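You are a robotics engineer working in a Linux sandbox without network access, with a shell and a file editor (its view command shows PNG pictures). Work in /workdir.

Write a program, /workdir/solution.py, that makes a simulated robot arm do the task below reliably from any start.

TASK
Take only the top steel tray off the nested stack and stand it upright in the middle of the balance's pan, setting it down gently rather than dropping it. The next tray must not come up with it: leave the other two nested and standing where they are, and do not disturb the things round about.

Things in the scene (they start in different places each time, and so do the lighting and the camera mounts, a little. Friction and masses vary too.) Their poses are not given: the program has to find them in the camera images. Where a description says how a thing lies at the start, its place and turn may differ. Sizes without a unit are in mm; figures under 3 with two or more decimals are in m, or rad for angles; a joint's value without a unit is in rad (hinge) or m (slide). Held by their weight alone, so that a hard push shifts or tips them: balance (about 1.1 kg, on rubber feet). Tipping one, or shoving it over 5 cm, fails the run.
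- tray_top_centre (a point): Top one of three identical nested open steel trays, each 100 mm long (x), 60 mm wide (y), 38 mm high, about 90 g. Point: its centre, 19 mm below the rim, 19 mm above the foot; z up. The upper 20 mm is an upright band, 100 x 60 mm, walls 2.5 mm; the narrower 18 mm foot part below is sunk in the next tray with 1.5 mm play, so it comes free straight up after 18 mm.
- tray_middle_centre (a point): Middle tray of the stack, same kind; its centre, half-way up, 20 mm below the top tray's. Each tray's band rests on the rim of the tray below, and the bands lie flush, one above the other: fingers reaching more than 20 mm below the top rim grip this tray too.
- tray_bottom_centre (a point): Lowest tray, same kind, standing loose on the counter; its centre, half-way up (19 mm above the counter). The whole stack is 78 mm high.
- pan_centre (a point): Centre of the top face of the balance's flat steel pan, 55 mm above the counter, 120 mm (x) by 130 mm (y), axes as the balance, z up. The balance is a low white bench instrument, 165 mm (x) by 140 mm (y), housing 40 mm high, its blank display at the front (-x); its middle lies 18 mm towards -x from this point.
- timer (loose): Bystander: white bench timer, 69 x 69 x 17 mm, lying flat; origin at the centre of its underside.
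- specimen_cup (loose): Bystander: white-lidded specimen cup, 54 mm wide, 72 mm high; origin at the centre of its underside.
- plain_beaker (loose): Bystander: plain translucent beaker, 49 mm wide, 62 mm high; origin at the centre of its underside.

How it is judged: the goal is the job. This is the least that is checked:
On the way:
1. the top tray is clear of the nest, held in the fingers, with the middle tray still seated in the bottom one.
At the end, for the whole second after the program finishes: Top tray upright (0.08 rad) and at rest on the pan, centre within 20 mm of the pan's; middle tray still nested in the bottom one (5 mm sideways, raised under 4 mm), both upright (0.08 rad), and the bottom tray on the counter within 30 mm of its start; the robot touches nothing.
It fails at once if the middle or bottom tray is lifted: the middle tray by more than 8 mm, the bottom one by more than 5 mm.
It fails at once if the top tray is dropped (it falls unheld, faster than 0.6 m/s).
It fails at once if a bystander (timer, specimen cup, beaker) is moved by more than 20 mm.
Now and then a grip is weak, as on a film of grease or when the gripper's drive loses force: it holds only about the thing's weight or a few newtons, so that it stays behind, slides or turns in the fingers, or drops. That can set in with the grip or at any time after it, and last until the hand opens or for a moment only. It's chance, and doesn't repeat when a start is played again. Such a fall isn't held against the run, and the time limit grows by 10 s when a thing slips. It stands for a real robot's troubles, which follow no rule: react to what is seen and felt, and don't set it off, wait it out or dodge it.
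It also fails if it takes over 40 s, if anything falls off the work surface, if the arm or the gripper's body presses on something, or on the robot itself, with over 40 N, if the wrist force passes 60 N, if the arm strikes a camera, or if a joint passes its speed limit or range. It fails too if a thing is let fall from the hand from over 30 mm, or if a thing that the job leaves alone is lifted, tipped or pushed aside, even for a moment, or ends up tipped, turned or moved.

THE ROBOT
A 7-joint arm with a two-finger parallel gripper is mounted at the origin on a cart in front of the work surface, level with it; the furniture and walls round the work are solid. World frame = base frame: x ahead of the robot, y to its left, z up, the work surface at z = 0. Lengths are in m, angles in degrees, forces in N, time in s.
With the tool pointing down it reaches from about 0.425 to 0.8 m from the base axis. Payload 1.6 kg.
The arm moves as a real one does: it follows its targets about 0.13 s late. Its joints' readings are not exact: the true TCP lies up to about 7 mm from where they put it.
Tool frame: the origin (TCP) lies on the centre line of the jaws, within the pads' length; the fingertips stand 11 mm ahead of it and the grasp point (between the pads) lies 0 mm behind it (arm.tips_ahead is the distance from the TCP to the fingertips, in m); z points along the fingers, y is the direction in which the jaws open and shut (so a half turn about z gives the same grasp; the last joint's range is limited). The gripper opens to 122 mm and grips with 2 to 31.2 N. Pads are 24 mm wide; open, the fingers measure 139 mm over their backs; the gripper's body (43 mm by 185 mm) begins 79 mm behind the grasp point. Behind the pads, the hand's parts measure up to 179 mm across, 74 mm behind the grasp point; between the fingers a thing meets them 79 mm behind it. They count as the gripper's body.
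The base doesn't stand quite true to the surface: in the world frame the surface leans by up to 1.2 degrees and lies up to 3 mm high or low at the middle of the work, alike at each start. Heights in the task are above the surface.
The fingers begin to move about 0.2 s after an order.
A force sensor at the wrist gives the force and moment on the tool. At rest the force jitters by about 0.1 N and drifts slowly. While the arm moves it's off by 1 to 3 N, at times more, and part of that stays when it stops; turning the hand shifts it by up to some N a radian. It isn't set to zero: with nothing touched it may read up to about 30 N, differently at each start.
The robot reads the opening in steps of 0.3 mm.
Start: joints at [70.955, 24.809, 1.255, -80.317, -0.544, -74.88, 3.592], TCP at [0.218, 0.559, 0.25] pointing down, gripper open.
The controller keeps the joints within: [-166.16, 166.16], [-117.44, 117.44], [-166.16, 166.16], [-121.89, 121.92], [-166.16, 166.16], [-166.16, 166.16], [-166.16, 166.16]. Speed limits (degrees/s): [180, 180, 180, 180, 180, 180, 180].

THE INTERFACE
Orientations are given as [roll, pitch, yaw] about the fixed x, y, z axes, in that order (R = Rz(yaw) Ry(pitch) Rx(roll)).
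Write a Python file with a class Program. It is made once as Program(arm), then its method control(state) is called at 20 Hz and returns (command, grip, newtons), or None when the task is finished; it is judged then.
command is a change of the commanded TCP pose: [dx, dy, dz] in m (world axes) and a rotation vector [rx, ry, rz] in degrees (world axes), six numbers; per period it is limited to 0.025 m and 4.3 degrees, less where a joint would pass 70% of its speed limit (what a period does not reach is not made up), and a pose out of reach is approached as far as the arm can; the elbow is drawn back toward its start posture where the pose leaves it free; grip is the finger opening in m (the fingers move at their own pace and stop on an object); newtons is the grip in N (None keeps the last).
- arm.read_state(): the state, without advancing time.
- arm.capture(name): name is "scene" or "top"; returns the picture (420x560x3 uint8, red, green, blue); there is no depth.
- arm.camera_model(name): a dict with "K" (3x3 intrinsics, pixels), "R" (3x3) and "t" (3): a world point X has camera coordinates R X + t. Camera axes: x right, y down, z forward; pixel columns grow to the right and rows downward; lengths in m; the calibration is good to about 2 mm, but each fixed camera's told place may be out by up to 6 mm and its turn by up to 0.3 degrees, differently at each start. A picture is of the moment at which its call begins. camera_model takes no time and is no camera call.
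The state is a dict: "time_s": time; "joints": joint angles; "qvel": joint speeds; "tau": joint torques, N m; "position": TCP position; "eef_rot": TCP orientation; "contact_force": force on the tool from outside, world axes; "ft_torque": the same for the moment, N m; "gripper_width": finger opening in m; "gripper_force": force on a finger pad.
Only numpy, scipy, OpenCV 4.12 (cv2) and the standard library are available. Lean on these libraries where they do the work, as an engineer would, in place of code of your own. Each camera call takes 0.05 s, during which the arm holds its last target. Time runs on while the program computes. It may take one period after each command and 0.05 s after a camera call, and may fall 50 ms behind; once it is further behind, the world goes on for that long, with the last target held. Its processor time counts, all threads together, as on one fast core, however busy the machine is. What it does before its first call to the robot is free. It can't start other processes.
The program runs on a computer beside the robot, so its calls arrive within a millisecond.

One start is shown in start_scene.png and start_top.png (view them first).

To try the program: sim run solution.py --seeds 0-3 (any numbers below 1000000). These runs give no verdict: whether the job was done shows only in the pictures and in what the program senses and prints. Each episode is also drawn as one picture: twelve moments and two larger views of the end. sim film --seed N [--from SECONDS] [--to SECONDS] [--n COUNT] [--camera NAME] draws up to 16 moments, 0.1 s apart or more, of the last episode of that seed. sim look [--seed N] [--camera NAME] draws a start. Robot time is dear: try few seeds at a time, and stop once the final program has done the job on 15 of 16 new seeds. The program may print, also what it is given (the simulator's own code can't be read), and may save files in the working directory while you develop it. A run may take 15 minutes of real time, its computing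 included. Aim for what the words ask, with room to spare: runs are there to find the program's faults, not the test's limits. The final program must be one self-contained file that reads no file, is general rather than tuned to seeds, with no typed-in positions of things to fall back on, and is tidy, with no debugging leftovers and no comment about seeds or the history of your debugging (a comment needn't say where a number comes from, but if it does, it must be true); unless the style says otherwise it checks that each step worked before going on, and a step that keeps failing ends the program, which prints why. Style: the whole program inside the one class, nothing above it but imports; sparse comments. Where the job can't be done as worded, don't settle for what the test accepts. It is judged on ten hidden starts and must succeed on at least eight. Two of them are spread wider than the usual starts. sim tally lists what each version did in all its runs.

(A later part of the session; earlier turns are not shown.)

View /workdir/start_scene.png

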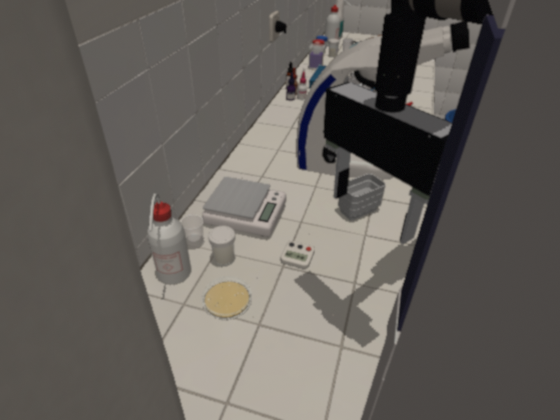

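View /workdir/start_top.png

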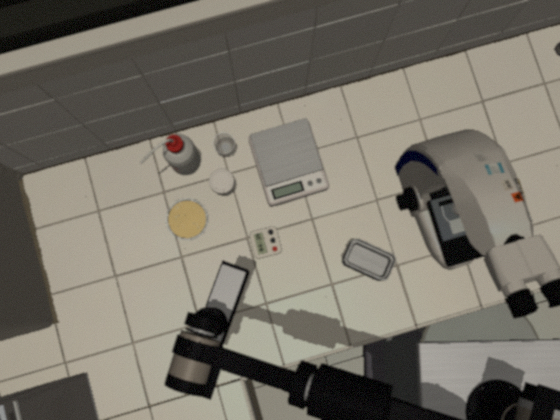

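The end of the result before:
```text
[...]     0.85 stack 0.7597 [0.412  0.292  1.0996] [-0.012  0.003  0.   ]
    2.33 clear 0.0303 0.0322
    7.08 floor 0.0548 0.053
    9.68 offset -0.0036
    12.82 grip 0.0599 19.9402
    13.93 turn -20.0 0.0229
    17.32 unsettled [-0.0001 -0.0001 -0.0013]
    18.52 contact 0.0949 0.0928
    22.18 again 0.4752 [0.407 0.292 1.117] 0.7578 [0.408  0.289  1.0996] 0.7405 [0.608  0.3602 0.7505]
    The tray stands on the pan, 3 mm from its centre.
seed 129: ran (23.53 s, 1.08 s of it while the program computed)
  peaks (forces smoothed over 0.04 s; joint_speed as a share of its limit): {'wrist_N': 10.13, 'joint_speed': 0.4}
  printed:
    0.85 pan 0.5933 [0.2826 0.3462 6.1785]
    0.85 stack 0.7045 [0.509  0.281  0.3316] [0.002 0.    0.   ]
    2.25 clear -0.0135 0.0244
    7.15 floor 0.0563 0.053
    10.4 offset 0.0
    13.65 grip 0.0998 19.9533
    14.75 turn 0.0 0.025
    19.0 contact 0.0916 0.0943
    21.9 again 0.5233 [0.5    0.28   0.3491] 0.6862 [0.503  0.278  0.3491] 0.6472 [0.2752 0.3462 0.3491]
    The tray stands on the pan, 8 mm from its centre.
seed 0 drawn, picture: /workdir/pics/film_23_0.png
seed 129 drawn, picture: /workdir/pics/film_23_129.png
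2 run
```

```bash
cd /workdir; python3 -c "import matplotlib" ; cat > pl.py <<'E'
import pickle,sys,numpy as np
np.set_printoptions(precision=2,suppress=True,linewidth=200)
L,I=pickle.load(open(f'data/run{sys.argv[1]}.pkl','rb'))
for s in L:
    if float(sys.argv[2])<=s['time_s']<=float(sys.argv[3]):
        y=np.radians(s['eef_rot'][2]);R=np.array([[np.cos(y),np.sin(y),0],[-np.sin(y),np.cos(y),0],[0,0,1]])
        print('%.2f z%.1f'%(s['time_s'],s['position'][2]*1e3),'err',R@(s['position']-s['target'])*1e3,'F',R@s['contact_force'],'M',R@s['ft_torque']*10,'w %.1f/%.1f gf %.1f'%(s['gripper_width']*1e3,s['opening']*1e3,s['gripper_force']),s['eef_rot'][:2])
E
python3 pl.py 0 4.5 14.2
```

View /workdir/pics/film_23_129.png

```text
4.53 z122.0 err [ 0.13 -0.46 16.92] F [ 6.27 -0.54 -6.23] M [-0.93 -1.74 -0.49] w 0.6/0.0 gf 0.0 [179.95  -0.04]
4.58 z115.7 err [ 0.04 -0.32 11.71] F [ 5.68 -0.52 -6.41] M [-1.   -1.68 -0.49] w 0.6/0.0 gf 0.0 [179.97  -0.01]
4.62 z110.6 err [-0.03 -0.13  6.55] F [ 5.39 -1.12 -6.19] M [-0.87 -1.77 -0.42] w 0.6/0.0 gf 0.0 [179.99   0.03]
4.67 z107.0 err [-0.23  0.06  2.95] F [ 4.98 -0.7  -6.37] M [-0.91 -1.72 -0.55] w 0.6/0.0 gf 0.0 [-179.99    0.07]
4.72 z105.1 err [-0.19  0.1   1.07] F [ 5.53 -0.64 -6.03] M [-0.97 -1.75 -0.54] w 0.6/0.0 gf 0.0 [-179.98    0.06]
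4.78 z104.4 err [0.04 0.04 0.42] F [ 5.25 -0.54 -5.81] M [-1.04 -1.69 -0.43] w 0.6/0.0 gf 0.0 [-179.99    0.01]
4.83 z104.2 err [0.25 0.01 0.23] F [ 5.52 -0.54 -5.9 ] M [-1.01 -1.72 -0.46] w 0.6/0.0 gf 0.0 [-179.99   -0.03]
4.88 z104.1 err [0.32 0.09 1.35] F [ 5.37 -0.61 -5.72] M [-1.   -1.74 -0.49] w 0.6/0.0 gf 0.0 [-179.98   -0.05]
4.92 z104.0 err [0.38 0.19 2.46] F [ 5.53 -0.49 -5.7 ] M [-0.96 -1.78 -0.48] w 0.6/0.0 gf 0.0 [-179.96   -0.05]
4.97 z103.7 err [0.38 0.12 3.48] F [ 5.38 -0.54 -5.71] M [-0.99 -1.73 -0.53] w 0.6/0.0 gf 0.0 [-179.98   -0.07]
5.03 z103.1 err [ 0.43 -0.04  4.12] F [ 5.56 -0.65 -5.69] M [-1.01 -1.75 -0.48] w 0.6/0.0 gf 0.0 [180.    -0.09]
5.08 z102.0 err [0.31 0.02 4.25] F [ 5.28 -0.73 -6.05] M [-1.   -1.68 -0.51] w 0.6/0.0 gf 0.0 [-180.     -0.07]
5.12 z100.8 err [0.19 0.08 4.26] F [ 5.12 -0.05 -5.95] M [-0.97 -1.73 -0.44] w 0.6/0.0 gf 0.0 [-179.99   -0.05]
5.17 z99.5 err [0.17 0.05 4.28] F [ 4.86 -0.67 -5.88] M [-0.98 -1.77 -0.5 ] w 0.6/0.0 gf 0.0 [-179.99   -0.04]
5.22 z98.2 err [0.1  0.05 4.22] F [ 5.28 -0.99 -5.61] M [-0.98 -1.8  -0.51] w 0.6/0.0 gf 0.0 [-179.99   -0.02]
5.28 z96.9 err [0.09 0.07 4.19] F [ 5.18 -0.71 -5.73] M [-0.89 -1.74 -0.55] w 0.6/0.0 gf 0.0 [-179.99   -0.02]
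5.33 z95.7 err [0.06 0.04 4.17] F [ 5.53 -0.56 -6.06] M [-0.95 -1.79 -0.5 ] w 0.6/0.0 gf 0.0 [-179.99   -0.01]
5.38 z94.4 err [0.07 0.02 4.17] F [ 5.64 -0.43 -5.65] M [-0.96 -1.77 -0.52] w 0.6/0.0 gf 0.0 [-180.     -0.01]
5.42 z93.1 err [0.02 0.02 4.14] F [ 5.51 -0.42 -5.81] M [-0.89 -1.8  -0.54] w 0.6/0.0 gf 0.0 [-179.99   -0.01]
5.47 z91.9 err [ 0.04 -0.01  4.14] F [ 5.44 -0.51 -5.58] M [-1.03 -1.79 -0.41] w 0.6/0.0 gf 0.0 [-180.     -0.01]
5.53 z90.6 err [0.03 0.   4.15] F [ 5.33 -0.62 -5.4 ] M [-0.95 -1.67 -0.53] w 0.6/0.0 gf 0.0 [-180.     -0.01]
5.58 z89.4 err [0.05 0.04 4.13] F [ 5.46 -0.44 -5.51] M [-1.03 -1.78 -0.48] w 0.6/0.0 gf 0.0 [-180.   -0.]
5.62 z88.1 err [0.01 0.   4.14] F [ 5.54 -0.3  -5.63] M [-1.01 -1.79 -0.5 ] w 0.6/0.0 gf 0.0 [-180.   -0.]
5.67 z86.9 err [ 0.03 -0.01  4.14] F [ 5.64 -0.82 -5.44] M [-1.03 -1.81 -0.54] w 0.6/0.0 gf 0.0 [-180.   -0.]
5.72 z85.6 err [ 0.03 -0.02  4.15] F [ 5.36 -1.01 -5.41] M [-0.99 -1.81 -0.55] w 0.6/0.0 gf 0.0 [-180.   -0.]
5.78 z84.3 err [0.02 0.06 4.09] F [ 5.31 -0.74 -5.52] M [-0.91 -1.83 -0.45] w 0.6/0.0 gf 0.0 [-180.    0.]
5.83 z83.1 err [-0.01  0.    4.11] F [ 5.38 -0.74 -5.6 ] M [-0.96 -1.79 -0.51] w 0.6/0.0 gf 0.0 [-180.    0.]
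5.88 z81.9 err [ 0.   -0.    4.13] F [ 5.41 -0.81 -5.42] M [-0.97 -1.76 -0.54] w 0.6/0.0 gf 0.0 [-180.    0.]
5.92 z80.6 err [ 0.03 -0.03  4.13] F [ 5.6  -0.85 -5.21] M [-0.94 -1.78 -0.53] w 0.6/0.0 gf 0.0 [180.  -0.]
5.97 z79.3 err [-0.01  0.03  4.09] F [ 5.38 -0.82 -5.43] M [-0.99 -1.75 -0.48] w 0.6/0.0 gf 0.0 [-180.    0.]
6.03 z78.1 err [ 0.02 -0.01  4.14] F [ 5.7  -0.49 -5.39] M [-0.92 -1.79 -0.48] w 0.6/0.0 gf 0.0 [180.  -0.]
6.08 z76.9 err [ 0.02 -0.01  4.13] F [ 5.78 -0.4  -5.56] M [-0.92 -1.82 -0.45] w 0.6/0.0 gf 0.0 [-180.   -0.]
6.12 z75.6 err [ 0.01 -0.    4.12] F [ 5.64 -0.41 -5.69] M [-0.91 -1.75 -0.49] w 0.6/0.0 gf 0.0 [-180.    0.]
6.17 z74.4 err [ 0.03 -0.01  4.15] F [ 5.37 -0.42 -5.29] M [-0.96 -1.79 -0.51] w 0.6/0.0 gf 0.0 [180.  -0.]
6.22 z73.1 err [0.04 0.01 4.12] F [ 5.04 -0.57 -5.62] M [-0.99 -1.8  -0.54] w 0.6/0.0 gf 0.0 [-180.   -0.]
6.28 z71.9 err [0.02 0.01 4.15] F [ 5.31 -0.3  -5.68] M [-0.96 -1.78 -0.46] w 0.6/0.0 gf 0.0 [-180.   -0.]
6.33 z70.6 err [ 0.02 -0.    4.14] F [ 5.2  -0.39 -5.26] M [-0.95 -1.8  -0.46] w 0.6/0.0 gf 0.0 [180.  -0.]
6.38 z69.4 err [ 0.02 -0.03  4.14] F [ 5.6  -0.75 -5.78] M [-0.96 -1.7  -0.55] w 0.6/0.0 gf 0.0 [180.  -0.]
6.42 z68.1 err [0.03 0.02 4.15] F [ 5.3  -0.29 -5.93] M [-0.96 -1.77 -0.5 ] w 0.6/0.0 gf 0.0 [-180.    0.]
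6.47 z66.9 err [0.03 0.02 4.15] F [ 5.49 -0.29 -5.5 ] M [-0.91 -1.75 -0.48] w 0.6/0.0 gf 0.0 [180.  -0.]
6.53 z65.6 err [0.03 0.   4.13] F [ 5.07 -0.45 -5.7 ] M [-0.89 -1.74 -0.49] w 0.6/0.0 gf 0.0 [180.   0.]
6.58 z64.4 err [-0.   -0.05  4.15] F [ 5.24 -0.33 -5.68] M [-0.92 -1.85 -0.52] w 0.6/0.0 gf 0.0 [180.  -0.]
6.62 z63.1 err [ 0.   -0.02  4.12] F [ 5.43 -0.35 -5.56] M [-0.91 -1.77 -0.52] w 0.6/0.0 gf 0.0 [180.   0.]
6.67 z61.9 err [ 0.02 -0.01  4.14] F [ 5.53 -0.62 -5.47] M [-0.99 -1.9  -0.45] w 0.6/0.0 gf 0.0 [180.   0.]
6.72 z60.6 err [ 0.02 -0.04  4.14] F [ 5.62 -0.78 -5.47] M [-0.94 -1.76 -0.46] w 0.6/0.0 gf 0.0 [179.99   0.  ]
6.78 z59.4 err [ 0.04 -0.04  4.14] F [ 5.34 -0.47 -5.76] M [-0.96 -1.78 -0.47] w 0.6/0.0 gf 0.0 [179.99   0.  ]
6.83 z58.1 err [ 0.01 -0.04  4.15] F [ 5.53 -0.79 -5.62] M [-0.99 -1.76 -0.51] w 0.6/0.0 gf 0.0 [179.99   0.  ]
6.88 z56.9 err [ 0.04 -0.03  4.15] F [ 5.53 -0.66 -5.34] M [-0.87 -1.87 -0.53] w 0.6/0.0 gf 0.0 [179.99   0.  ]
6.92 z55.6 err [-0.   -0.07  4.14] F [ 5.53 -0.15 -5.31] M [-0.96 -1.7  -0.41] w 0.6/0.0 gf 0.0 [179.99   0.01]
6.97 z55.0 err [ 0.02 -0.06  4.7 ] F [ 5.41 -0.3  -2.91] M [-0.56 -1.72 -0.54] w 0.6/0.0 gf 1.0 [-180.      0.05]
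7.03 z54.8 err [ 0.07 -0.12  0.  ] F [ 5.43 -0.29 -0.15] M [-0.48 -1.65 -0.58] w 0.6/0.0 gf 2.4 [-179.99    0.08]
7.08 z54.7 err [ 0.06 -0.1  -0.97] F [4.45 0.6  5.43] M [ 0.6  -0.52 -0.5 ] w 0.6/0.0 gf 5.6 [-179.99    0.09]
7.12 z54.8 err [ 0.07 -0.08 -3.44] F [4.22 0.42 5.77] M [ 0.16  0.03 -0.47] w 0.6/0.0 gf 5.7 [-180.      0.11]
7.17 z54.8 err [ 0.04 -0.11 -7.17] F [5.51 0.09 3.94] M [-0.55 -2.33 -0.5 ] w 0.6/0.0 gf 4.8 [-179.99    0.12]
7.22 z54.8 err [ -0.    -0.11 -11.56] F [ 5.51 -0.15  2.59] M [-0.78 -2.12 -0.46] w 0.6/0.0 gf 4.1 [179.99   0.12]
7.28 z55.0 err [ -0.32   0.1  -15.74] F [ 6.83 -1.37 -4.8 ] M [-2.05 -3.62 -0.54] w 0.6/0.0 gf 0.5 [-179.99    0.15]
7.33 z55.5 err [ -3.51   1.76 -18.97] F [ 5.82 -0.75 -6.53] M [-0.82 -1.62 -0.5 ] w 0.6/0.0 gf 0.0 [-179.71    0.66]
7.38 z58.3 err [ -6.91   3.19 -18.68] F [ 3.76  0.24 -5.62] M [-0.16 -0.18 -0.49] w 0.6/0.0 gf 0.0 [-179.42    1.24]
7.42 z62.8 err [ -5.84   2.28 -15.05] F [ 5.04  0.35 -5.53] M [-0.84 -1.4  -0.5 ] w 0.6/0.0 gf 0.0 [-179.54    1.03]
7.47 z67.6 err [ -2.94   0.79 -10.23] F [ 5.6  -0.16 -5.43] M [-1.08 -1.74 -0.44] w 0.6/8.0 gf 0.0 [-179.8     0.51]
7.53 z71.6 err [-0.88  0.14 -6.19] F [ 6.23 -0.49 -5.19] M [-0.91 -2.07 -0.48] w 0.6/8.0 gf 0.0 [-179.92    0.2 ]
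7.58 z74.0 err [-0.81  0.14 -3.79] F [ 5.75 -0.61 -5.8 ] M [-0.92 -1.77 -0.49] w 0.6/8.0 gf 0.0 [-179.93    0.16]
7.62 z75.2 err [-0.88  0.03 -2.61] F [ 5.53 -0.51 -6.07] M [-1.01 -1.81 -0.46] w 0.6/8.0 gf 0.0 [-179.94    0.14]
7.67 z76.0 err [-0.84 -0.02 -1.87] F [ 5.47 -0.43 -5.83] M [-1.04 -1.77 -0.53] w 0.6/8.0 gf 0.0 [-179.96    0.12]
7.72 z76.5 err [-0.82 -0.1  -1.38] F [ 5.59 -0.39 -5.95] M [-1.04 -1.72 -0.53] w 4.2/8.0 gf 0.0 [-179.97    0.11]
7.78 z76.8 err [-0.66 -0.07 -1.02] F [ 5.66 -0.5  -5.86] M [-0.96 -1.8  -0.54] w 6.8/8.0 gf 0.0 [-179.98    0.08]
7.83 z77.0 err [-0.44  0.05 -0.78] F [ 5.73 -0.58 -5.95] M [-1.01 -1.77 -0.56] w 7.5/8.7 gf 0.0 [-179.98    0.06]
7.88 z77.2 err [-0.23  0.28 -0.62] F [ 5.82 -0.51 -5.76] M [-0.95 -1.87 -0.51] w 7.8/9.4 gf 0.0 [-179.98    0.05]
7.92 z77.4 err [-0.1   0.31 -0.45] F [ 5.74 -0.51 -5.63] M [-0.99 -1.78 -0.48] w 8.1/10.1 gf 0.0 [-179.99    0.03]
7.97 z77.5 err [ 0.    0.34 -0.32] F [ 5.43 -0.56 -5.86] M [-1.04 -1.71 -0.52] w 8.1/10.8 gf 0.0 [-179.99    0.02]
8.03 z77.6 err [ 0.1   0.45 -0.21] F [ 5.51 -0.64 -5.9 ] M [-0.99 -1.8  -0.57] w 8.1/11.5 gf 0.0 [-180.      0.01]
8.07 z77.7 err [ 0.18  0.51 -0.18] F [ 5.77 -0.54 -5.81] M [-0.94 -1.81 -0.54] w 8.4/12.2 gf 0.0 [-179.99    0.  ]
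8.12 z77.7 err [ 0.11  0.36 -0.13] F [ 5.55 -0.52 -5.73] M [-1.05 -1.79 -0.5 ] w 9.1/12.9 gf 0.0 [-180.      0.01]
8.18 z77.7 err [ 0.04  0.21 -0.1 ] F [ 5.61 -0.57 -5.76] M [-1.04 -1.78 -0.53] w 9.7/13.6 gf 0.0 [180.     0.01]
8.22 z77.8 err [ 0.05  0.17 -0.06] F [ 5.54 -0.63 -5.69] M [-0.95 -1.78 -0.49] w 10.4/14.3 gf 0.0 [-180.    0.]
8.28 z77.8 err [ 0.08  0.15 -0.05] F [ 5.6  -0.66 -5.83] M [-1.02 -1.73 -0.5 ] w 11.0/15.0 gf 0.0 [-180.   -0.]
8.32 z77.8 err [ 0.09  0.08 -0.03] F [ 5.34 -0.7  -5.72] M [-0.96 -1.74 -0.46] w 11.7/15.7 gf 0.0 [180.    -0.01]
8.38 z77.8 err [ 0.05  0.03 -0.01] F [ 5.48 -0.65 -5.88] M [-0.92 -1.72 -0.55] w 12.6/16.4 gf 0.0 [180.    -0.01]
8.43 z77.8 err [ 0.04 -0.02 -0.  ] F [ 5.48 -0.63 -5.75] M [-0.91 -1.76 -0.48] w 13.3/17.1 gf 0.0 [180.  -0.]
8.47 z77.8 err [ 0.1  -0.02  0.01] F [ 5.47 -0.58 -5.66] M [-0.96 -1.76 -0.51] w 13.9/17.8 gf 0.0 [180.    -0.01]
8.53 z77.9 err [ 0.11 -0.06  0.04] F [ 5.51 -0.51 -5.76] M [-1.02 -1.72 -0.54] w 14.6/18.5 gf 0.0 [179.99  -0.01]
8.57 z77.9 err [ 0.1  -0.07  0.05] F [ 5.47 -0.62 -5.79] M [-0.93 -1.7  -0.45] w 15.2/19.2 gf 0.0 [179.99  -0.01]
8.62 z77.9 err [ 0.11 -0.09  0.03] F [ 5.43 -0.67 -5.8 ] M [-0.93 -1.69 -0.48] w 15.9/19.9 gf 0.0 [179.99  -0.01]
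8.68 z77.9 err [ 0.15 -0.08  0.05] F [ 5.45 -0.6  -5.82] M [-0.98 -1.75 -0.45] w 16.8/20.6 gf 0.0 [180.    -0.02]
8.72 z77.9 err [ 0.21 -0.05  0.07] F [ 5.55 -0.66 -5.73] M [-1.   -1.71 -0.52] w 17.5/21.3 gf 0.0 [179.99  -0.02]
8.78 z77.9 err [ 0.19 -0.1   0.09] F [ 5.57 -0.78 -5.79] M [-1.02 -1.67 -0.49] w 18.1/22.0 gf 0.0 [179.99  -0.02]
8.82 z77.9 err [ 0.21 -0.08  0.09] F [ 5.5  -0.57 -5.82] M [-1.02 -1.74 -0.47] w 18.8/22.7 gf 0.0 [179.99  -0.02]
8.88 z77.9 err [ 0.23 -0.11  0.12] F [ 5.43 -0.61 -5.86] M [-1.02 -1.75 -0.54] w 19.4/23.4 gf 0.0 [179.99  -0.02]
8.93 z78.0 err [ 0.28 -0.12  0.14] F [ 5.47 -0.57 -5.65] M [-0.99 -1.73 -0.52] w 20.1/24.1 gf 0.0 [179.99  -0.03]
8.97 z78.0 err [ 0.31 -0.11  0.13] F [ 5.38 -0.67 -5.72] M [-0.98 -1.74 -0.5 ] w 21.1/24.8 gf 0.0 [179.99  -0.03]
9.03 z78.0 err [ 0.31 -0.12  0.14] F [ 5.47 -0.61 -5.68] M [-0.94 -1.71 -0.49] w 21.7/25.5 gf 0.0 [179.99  -0.03]
9.07 z78.0 err [ 0.35 -0.15  0.16] F [ 5.45 -0.6  -5.7 ] M [-0.97 -1.71 -0.49] w 22.4/26.2 gf 0.0 [179.99  -0.03]
9.12 z78.0 err [ 0.37 -0.14  0.2 ] F [ 5.51 -0.56 -5.64] M [-1.02 -1.71 -0.48] w 23.0/26.9 gf 0.0 [179.98  -0.04]
9.18 z78.0 err [ 0.35 -0.14  0.19] F [ 5.43 -0.57 -5.69] M [-0.94 -1.76 -0.47] w 23.7/27.6 gf 0.0 [179.99  -0.03]
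9.22 z78.0 err [ 0.37 -0.17  0.21] F [ 5.37 -0.58 -5.81] M [-0.96 -1.73 -0.51] w 24.3/28.3 gf 0.0 [179.98  -0.03]
9.28 z78.0 err [ 0.37 -0.17  0.22] F [ 5.52 -0.55 -5.64] M [-0.96 -1.71 -0.47] w 25.3/29.0 gf 0.0 [179.99  -0.04]
9.32 z78.0 err [ 0.39 -0.17  0.2 ] F [ 5.5  -0.56 -5.72] M [-0.93 -1.66 -0.53] w 25.9/29.7 gf 0.0 [179.98  -0.03]
9.38 z78.1 err [ 0.41 -0.2   0.23] F [ 5.52 -0.62 -5.69] M [-0.95 -1.71 -0.47] w 26.6/30.4 gf 0.0 [179.98  -0.04]
9.43 z78.1 err [ 0.44 -0.2   0.24] F [ 5.48 -0.57 -5.68] M [-0.96 -1.74 -0.44] w 27.2/31.1 gf 0.0 [179.98  -0.04]
9.47 z78.1 err [ 0.47 -0.19  0.25] F [ 5.5  -0.62 -5.7 ] M [-0.94 -1.71 -0.48] w 27.9/31.8 gf 0.0 [179.98  -0.04]
9.53 z78.1 err [ 0.5  -0.19  0.26] F [ 5.49 -0.62 -5.78] M [-0.91 -1.73 -0.44] w 28.5/32.5 gf 0.0 [179.98  -0.05]
9.57 z78.1 err [ 0.52 -0.3   0.29] F [ 5.5  -0.88 -5.94] M [-1.42 -1.77 -0.49] w 29.5/33.2 gf 0.1 [179.97  -0.05]
9.62 z78.1 err [ 0.47 -0.41  0.27] F [ 5.59 -0.93 -5.77] M [-1.43 -1.88 -0.54] w 30.1/33.9 gf 0.1 [179.96  -0.05]
9.68 z78.1 err [0.53 0.45 0.27] F [ 5.4  -0.95 -5.88] M [-1.54 -1.92 -0.44] w 30.8/0.0 gf 0.2 [179.96  -0.05]
9.72 z78.1 err [0.49 2.21 0.28] F [ 5.46 -0.84 -6.11] M [-1.63 -1.87 -0.46] w 31.4/0.0 gf 0.2 [179.96  -0.05]
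9.78 z78.1 err [0.46 3.01 0.28] F [ 5.51 -0.73 -5.92] M [-1.43 -1.94 -0.44] w 32.1/0.0 gf 0.1 [179.97  -0.06]
9.82 z78.1 err [ 0.29  2.6  -0.61] F [ 5.9  -0.69 -5.76] M [-0.95 -2.02 -0.53] w 32.7/0.0 gf 0.0 [179.99  -0.07]
9.88 z78.0 err [-0.57  2.01 -3.17] F [ 5.4  -0.21 -5.68] M [-0.89 -1.66 -0.58] w 33.4/0.0 gf 0.0 [-179.97    0.01]
9.93 z78.1 err [-1.25  1.16 -6.87] F [ 5.63 -0.72 -5.99] M [-1.12 -1.82 -0.44] w 29.5/0.0 gf 0.0 [-179.97    0.06]
9.97 z78.4 err [ -1.76   0.89 -10.9 ] F [ 5.27 -0.23 -6.12] M [-1.03 -1.63 -0.43] w 21.7/0.0 gf 0.0 [-179.93    0.16]
10.03 z80.0 err [ -1.77   0.97 -13.74] F [ 5.95 -0.04 -7.01] M [-0.95 -1.72 -0.48] w 12.6/0.0 gf 0.0 [-179.89    0.22]
10.07 z83.1 err [ -1.52   0.79 -14.33] F [ 5.94 -0.23 -6.25] M [-1.   -1.7  -0.51] w 4.9/0.0 gf 0.0 [-179.9     0.21]
10.12 z87.3 err [ -1.04   0.46 -12.7 ] F [ 5.93 -0.63 -6.4 ] M [-1.06 -1.8  -0.5 ] w 1.6/0.0 gf 0.0 [-179.93    0.15]
10.18 z91.6 err [-0.53  0.29 -9.27] F [ 5.9  -0.12 -5.66] M [-1.01 -1.74 -0.51] w 0.6/0.0 gf 0.0 [-179.95    0.07]
10.22 z95.5 err [-0.15  0.06 -5.35] F [ 5.56  0.38 -5.33] M [-1.01 -1.7  -0.46] w 0.6/80.0 gf 0.0 [-179.99    0.  ]
10.28 z98.4 err [ 0.09 -0.14 -2.48] F [ 4.97 -0.38 -5.34] M [-1.1  -1.69 -0.41] w 0.6/80.0 gf 0.0 [179.98  -0.05]
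10.32 z99.9 err [ 0.19 -0.16 -0.89] F [ 5.55 -0.78 -5.44] M [-0.99 -1.69 -0.48] w 0.6/80.0 gf 0.0 [179.98  -0.07]
10.38 z100.5 err [ 0.04 -0.07 -0.32] F [ 5.41 -0.59 -5.65] M [-0.98 -1.76 -0.48] w 0.6/80.0 gf 0.0 [179.99  -0.04]
10.43 z100.6 err [-0.21 -0.06 -0.18] F [ 5.51 -0.66 -5.69] M [-1.   -1.73 -0.49] w 0.6/80.0 gf 0.0 [180.    -0.01]
10.47 z100.6 err [-0.3  -0.04 -0.21] F [ 5.49 -0.64 -5.73] M [-0.97 -1.77 -0.53] w 4.9/80.0 gf 0.0 [-180.      0.02]
10.53 z100.6 err [-0.28  0.04 -0.2 ] F [ 5.47 -0.57 -5.75] M [-0.92 -1.73 -0.4 ] w 12.6/80.0 gf 0.0 [-180.      0.03]
10.57 z100.6 err [-0.15  0.26 -0.22] F [ 5.43 -0.52 -5.65] M [-0.97 -1.74 -0.5 ] w 21.7/80.0 gf 0.0 [-179.99    0.03]
10.62 z100.6 err [-0.02  0.39 -0.23] F [ 5.52 -0.61 -5.71] M [-0.88 -1.74 -0.59] w 31.4/80.0 gf 0.0 [-179.98    0.03]
10.68 z100.6 err [ 0.05  0.4  -0.24] F [ 5.55 -0.52 -5.62] M [-0.97 -1.76 -0.52] w 41.1/80.0 gf 0.0 [-179.98    0.02]
10.72 z100.6 err [-0.01  0.25 -0.21] F [ 5.42 -0.67 -5.71] M [-0.99 -1.77 -0.55] w 50.9/80.0 gf 0.0 [-179.99    0.02]
10.78 z100.6 err [-0.05  0.17 -0.22] F [ 5.41 -0.53 -5.66] M [-0.95 -1.77 -0.57] w 60.6/80.0 gf 0.0 [-179.99    0.03]
10.82 z100.6 err [-0.02  0.1  -0.21] F [ 5.42 -0.59 -5.72] M [-0.97 -1.79 -0.48] w 70.3/80.0 gf 0.0 [-179.99    0.02]
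10.88 z100.6 err [-0.06  0.11 -0.24] F [ 5.49 -0.55 -5.68] M [-0.95 -1.76 -0.53] w 76.8/80.0 gf 0.0 [-179.99    0.03]
10.93 z100.6 err [-0.06  0.02  1.26] F [ 5.5  -0.57 -5.77] M [-0.9  -1.75 -0.51] w 78.7/80.0 gf 0.0 [-179.99    0.03]
10.97 z100.6 err [-0.06  0.02  2.76] F [ 5.41 -0.61 -5.69] M [-0.95 -1.76 -0.45] w 79.7/80.0 gf 0.0 [-179.99    0.03]
11.03 z100.6 err [0.02 0.04 4.25] F [ 5.32 -0.51 -5.56] M [-0.93 -1.59 -0.42] w 79.7/80.0 gf 0.0 [-179.99    0.02]
11.07 z100.5 err [ 0.54 -0.25  5.69] F [ 5.35 -0.43 -6.04] M [-0.84 -1.62 -0.43] w 80.0/80.0 gf 0.0 [179.97  -0.09]
11.12 z100.5 err [ 1.54 -0.71  7.22] F [ 5.21 -0.45 -5.72] M [-1.05 -1.69 -0.42] w 80.0/80.0 gf 0.0 [179.88  -0.28]
11.18 z100.5 err [ 2.36 -1.08  8.7 ] F [ 5.26 -0.04 -5.95] M [-0.89 -1.68 -0.46] w 80.0/80.0 gf 0.0 [179.81  -0.44]
11.22 z100.4 err [ 3.31 -1.49 10.06] F [ 5.77 -0.59 -5.4 ] M [-1.   -1.86 -0.45] w 80.0/80.0 gf 0.0 [179.72  -0.62]
11.28 z99.2 err [ 3.38 -1.57 10.42] F [ 5.45 -0.28 -5.09] M [-0.92 -1.8  -0.45] w 80.0/80.0 gf 0.0 [179.7   -0.66]
11.32 z97.0 err [ 2.7  -1.28  9.71] F [ 4.93 -0.14 -5.65] M [-0.91 -1.56 -0.46] w 80.0/80.0 gf 0.0 [179.75  -0.55]
11.38 z94.8 err [ 2.09 -1.04  8.96] F [ 5.07 -0.64 -5.65] M [-0.89 -1.68 -0.5 ] w 80.0/80.0 gf 0.0 [179.79  -0.45]
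11.43 z92.6 err [ 1.7  -0.89  8.23] F [ 4.99 -0.93 -6.42] M [-0.97 -1.71 -0.5 ] w 80.0/80.0 gf 0.0 [179.82  -0.37]
11.47 z90.4 err [ 1.3  -0.72  7.53] F [ 5.45 -0.71 -6.54] M [-0.91 -1.73 -0.43] w 80.0/80.0 gf 0.0 [179.85  -0.28]
11.53 z88.2 err [ 0.93 -0.61  6.89] F [ 5.29 -0.5  -6.06] M [-0.89 -1.74 -0.57] w 80.0/80.0 gf 0.0 [179.88  -0.2 ]
11.57 z86.2 err [ 0.67 -0.5   6.38] F [ 5.53 -0.6  -5.58] M [-0.96 -1.71 -0.44] w 80.0/80.0 gf 0.0 [179.9   -0.14]
11.62 z84.3 err [ 0.53 -0.43  6.02] F [ 5.19 -0.47 -5.28] M [-0.94 -1.76 -0.48] w 80.0/80.0 gf 0.0 [179.92  -0.11]
11.68 z82.5 err [ 0.37 -0.29  4.69] F [ 5.12 -0.66 -5.35] M [-0.99 -1.72 -0.46] w 80.0/80.0 gf 0.0 [179.94  -0.07]
11.72 z80.8 err [ 0.29 -0.21  2.96] F [ 5.32 -0.86 -5.26] M [-0.99 -1.83 -0.45] w 80.0/80.0 gf 0.0 [179.96  -0.05]
11.78 z79.3 err [ 0.09 -0.12  1.48] F [ 5.26 -0.67 -5.6 ] M [-0.93 -1.7  -0.44] w 80.0/80.0 gf 0.0 [179.98  -0.01]
11.82 z78.4 err [-0.03 -0.03  0.61] F [ 5.3  -0.43 -5.67] M [-0.99 -1.73 -0.49] w 80.0/80.0 gf 0.0 [180.     0.02]
11.88 z78.1 err [ 0.01 -0.04  0.26] F [ 5.34 -0.58 -5.84] M [-0.9  -1.84 -0.52] w 80.0/80.0 gf 0.0 [179.99   0.01]
11.93 z77.9 err [ 0.07 -0.09  0.1 ] F [ 5.48 -0.72 -5.65] M [-1.06 -1.76 -0.51] w 80.0/70.0 gf 0.0 [179.99   0.  ]
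11.97 z77.9 err [ 0.06 -0.09  0.05] F [ 5.49 -0.79 -5.77] M [-0.96 -1.77 -0.52] w 80.0/68.0 gf 0.0 [179.99  -0.  ]
12.03 z77.9 err [ 0.08 -0.07  0.03] F [ 5.5  -0.67 -5.76] M [-1.03 -1.79 -0.51] w 80.0/66.0 gf 0.0 [179.99  -0.01]
12.07 z77.9 err [ 0.08 -0.04  0.03] F [ 5.65 -0.66 -5.71] M [-1.02 -1.71 -0.47] w 80.0/64.0 gf 0.0 [179.99  -0.01]
12.12 z77.8 err [ 0.07 -0.02  0.  ] F [ 5.54 -0.77 -5.68] M [-1.01 -1.81 -0.49] w 80.0/62.0 gf 0.0 [180.    -0.01]
12.18 z77.8 err [ 0.02 -0.01 -0.04] F [ 5.51 -0.73 -5.72] M [-1.09 -1.74 -0.51] w 75.8/60.0 gf 0.0 [-180.   -0.]
12.22 z77.8 err [ 0.05  0.   -0.05] F [ 5.62 -0.56 -5.69] M [-1.06 -1.73 -0.57] w 70.6/58.0 gf 0.0 [-180.   -0.]
12.28 z77.8 err [ 0.03  0.02 -0.08] F [ 5.55 -0.69 -5.75] M [-1.05 -1.82 -0.51] w 67.7/56.0 gf 0.0 [-179.99   -0.  ]
12.32 z77.8 err [ 0.04  0.04 -0.07] F [ 5.62 -0.61 -5.71] M [-1.06 -1.8  -0.46] w 65.4/54.0 gf 0.0 [-179.99   -0.  ]
12.38 z77.7 err [ 0.    0.07 -0.12] F [ 5.63 -0.59 -5.8 ] M [-0.9  -1.75 -0.5 ] w 63.2/40.0 gf 0.0 [-179.99    0.  ]
12.43 z77.8 err [ 0.04  0.08 -0.08] F [ 5.68 -0.62 -5.8 ] M [-1.03 -1.74 -0.53] w 61.2/40.0 gf 0.0 [-179.99   -0.  ]
12.47 z77.7 err [ 0.03  0.09 -0.1 ] F [ 5.56 -0.51 -5.49] M [-1.17 -1.69 -0.49] w 59.9/40.0 gf 19.9 [-179.98   -0.  ]
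12.53 z77.7 err [ 0.04  0.08 -0.11] F [ 5.59 -0.6  -5.58] M [-0.97 -1.84 -0.49] w 59.9/40.0 gf 19.9 [-179.98   -0.  ]
12.57 z77.7 err [ 0.03  0.09 -0.1 ] F [ 5.55 -0.68 -5.47] M [-1.11 -1.65 -0.48] w 59.9/40.0 gf 19.9 [-179.98   -0.  ]
12.62 z77.7 err [ 0.05  0.11 -0.1 ] F [ 5.55 -0.68 -5.47] M [-1.11 -1.64 -0.47] w 59.9/40.0 gf 19.9 [-179.98   -0.  ]
12.68 z77.7 err [ 0.03  0.09 -0.11] F [ 5.52 -0.67 -5.47] M [-1.12 -1.62 -0.5 ] w 59.9/40.0 gf 19.9 [-179.98   -0.  ]
12.72 z77.7 err [ 0.05  0.06 -0.11] F [ 5.57 -0.6  -5.38] M [-1.05 -1.61 -0.56] w 59.9/40.0 gf 19.9 [-179.98   -0.  ]
12.78 z77.7 err [ 0.03  0.07 -0.12] F [ 5.47 -0.6  -5.4 ] M [-1.1  -1.57 -0.46] w 59.9/40.0 gf 19.9 [-179.98    0.  ]
12.82 z77.7 err [ 0.06  0.1  -0.32] F [ 5.52 -0.68 -5.35] M [-1.15 -1.56 -0.53] w 59.9/40.0 gf 19.9 [-179.97   -0.  ]
12.88 z77.7 err [ 0.03  0.08 -1.04] F [ 5.51 -0.6  -5.28] M [-1.07 -1.5  -0.57] w 59.9/40.0 gf 19.9 [-179.97   -0.  ]
12.93 z77.7 err [ 0.04  0.06 -2.12] F [ 5.46 -0.62 -5.31] M [-0.91 -1.54 -0.53] w 59.9/40.0 gf 19.9 [-179.97   -0.  ]
12.97 z77.7 err [ 0.05  0.1  -3.62] F [ 5.5  -0.64 -5.28] M [-0.99 -1.55 -0.47] w 59.9/40.0 gf 19.9 [-179.98    0.01]
13.03 z77.8 err [ 0.01  0.07 -5.41] F [ 5.79 -0.96 -5.79] M [-1.37 -2.39 -0.47] w 59.9/40.0 gf 19.9 [-179.98    0.02]
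13.07 z77.8 err [-0.42  0.31 -7.48] F [ 6.44 -1.2  -5.97] M [-1.64 -3.01 -0.53] w 59.9/40.0 gf 19.9 [-179.94    0.12]
13.12 z77.8 err [-1.46  0.8  -9.73] F [ 5.99 -0.66 -5.69] M [-1.59 -3.18 -0.42] w 59.9/40.0 gf 19.9 [-179.85    0.32]
13.18 z78.0 err [ -2.3    1.2  -11.82] F [ 6.6  -1.04 -6.63] M [-1.78 -3.55 -0.45] w 59.9/40.0 gf 19.9 [-179.78    0.47]
13.22 z79.1 err [ -3.89   2.02 -13.1 ] F [ 5.1  -0.37 -7.29] M [-0.9  -1.82 -0.49] w 59.9/40.0 gf 19.9 [-179.65    0.71]
13.28 z81.3 err [ -4.25   2.01 -13.12] F [ 5.33 -0.11 -7.84] M [-0.95 -1.55 -0.52] w 59.9/40.0 gf 19.9 [-179.64    0.75]
13.32 z84.3 err [ -3.38   1.62 -12.16] F [ 5.17 -1.03 -7.02] M [-0.97 -1.71 -0.45] w 59.9/40.0 gf 19.9 [-179.71    0.61]
13.38 z87.7 err [ -2.33   1.09 -10.64] F [ 5.98 -0.43 -7.1 ] M [-1.1  -1.93 -0.53] w 59.9/40.0 gf 19.9 [-179.79    0.44]
13.43 z90.8 err [-1.7   0.83 -8.99] F [ 6.07 -0.45 -6.35] M [-1.11 -1.98 -0.5 ] w 59.9/40.0 gf 19.9 [-179.84    0.32]
13.47 z93.6 err [-1.28  0.59 -7.33] F [ 5.5  -0.08 -6.53] M [-0.94 -1.83 -0.45] w 59.9/40.0 gf 19.9 [-179.88    0.24]
13.53 z96.1 err [-0.91  0.39 -5.54] F [ 5.71 -0.2  -6.96] M [-1.01 -1.84 -0.45] w 59.9/40.0 gf 19.9 [-179.91    0.16]
13.57 z98.0 err [-0.62  0.34 -3.8 ] F [ 5.48 -0.59 -7.02] M [-1.   -1.91 -0.5 ] w 59.9/40.0 gf 19.9 [-179.93    0.1 ]
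13.62 z99.6 err [-0.44  0.23 -3.99] F [ 5.35 -0.34 -7.06] M [-1.01 -1.74 -0.47] w 59.9/40.0 gf 19.9 [-179.95    0.06]
13.68 z100.6 err [-0.34  0.14 -7.72] F [ 5.61 -0.74 -6.79] M [-1.1  -1.83 -0.52] w 59.9/40.0 gf 19.9 [-179.96    0.04]
13.72 z101.6 err [ -0.43   0.19 -13.25] F [ 5.5  -0.31 -7.36] M [-1.14 -1.98 -0.47] w 59.9/40.0 gf 19.9 [-179.95    0.06]
13.78 z103.4 err [ -0.85   0.4  -17.9 ] F [ 5.28 -0.57 -7.24] M [-0.95 -1.8  -0.48] w 59.9/40.0 gf 19.9 [-179.91    0.14]
13.82 z107.2 err [ -1.02   0.44 -18.85] F [ 4.82 -0.   -7.75] M [-0.9  -1.6  -0.43] w 59.9/40.0 gf 19.9 [-179.89    0.18]
13.88 z112.8 err [ -0.68   0.2  -15.06] F [ 5.27  0.06 -7.37] M [-0.95 -1.8  -0.62] w 59.9/40.0 gf 19.9 [-179.92    0.12]
13.93 z118.8 err [-0.41  0.17 -9.01] F [ 4.75 -0.49 -6.4 ] M [-0.95 -1.77 -0.47] w 59.9/40.0 gf 19.9 [-179.98   -0.01]
13.97 z123.8 err [-1.04  0.88 -4.01] F [ 5.28  0.12 -4.84] M [-1.03 -1.88 -0.53] w 59.9/40.0 gf 19.9 [179.96  -0.13]
14.03 z126.7 err [-2.84  2.38 -1.11] F [ 5.16 -0.36 -6.26] M [-1.01 -1.81 -0.56] w 59.9/40.0 gf 19.9 [179.94  -0.18]
14.07 z127.7 err [-5.46  4.74 -0.09] F [ 5.58 -0.5  -6.43] M [-0.96 -1.66 -0.54] w 59.9/40.0 gf 19.9 [179.98  -0.12]
14.12 z128.5 err [-8.33  7.5   0.64] F [ 5.5  -0.33 -7.61] M [-0.87 -1.6  -0.47] w 59.9/40.0 gf 19.9 [-180.     -0.09]
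14.18 z130.7 err [-11.57  10.57   2.89] F [ 5.6   0.01 -6.34] M [-0.84 -1.72 -0.57] w 59.9/40.0 gf 19.9 [-179.97   -0.03]
Traceback (most recent call last):
  File "<string>", line 1, in <module>
    import matplotlib
ModuleNotFoundError: No module named 'matplotlib'
```

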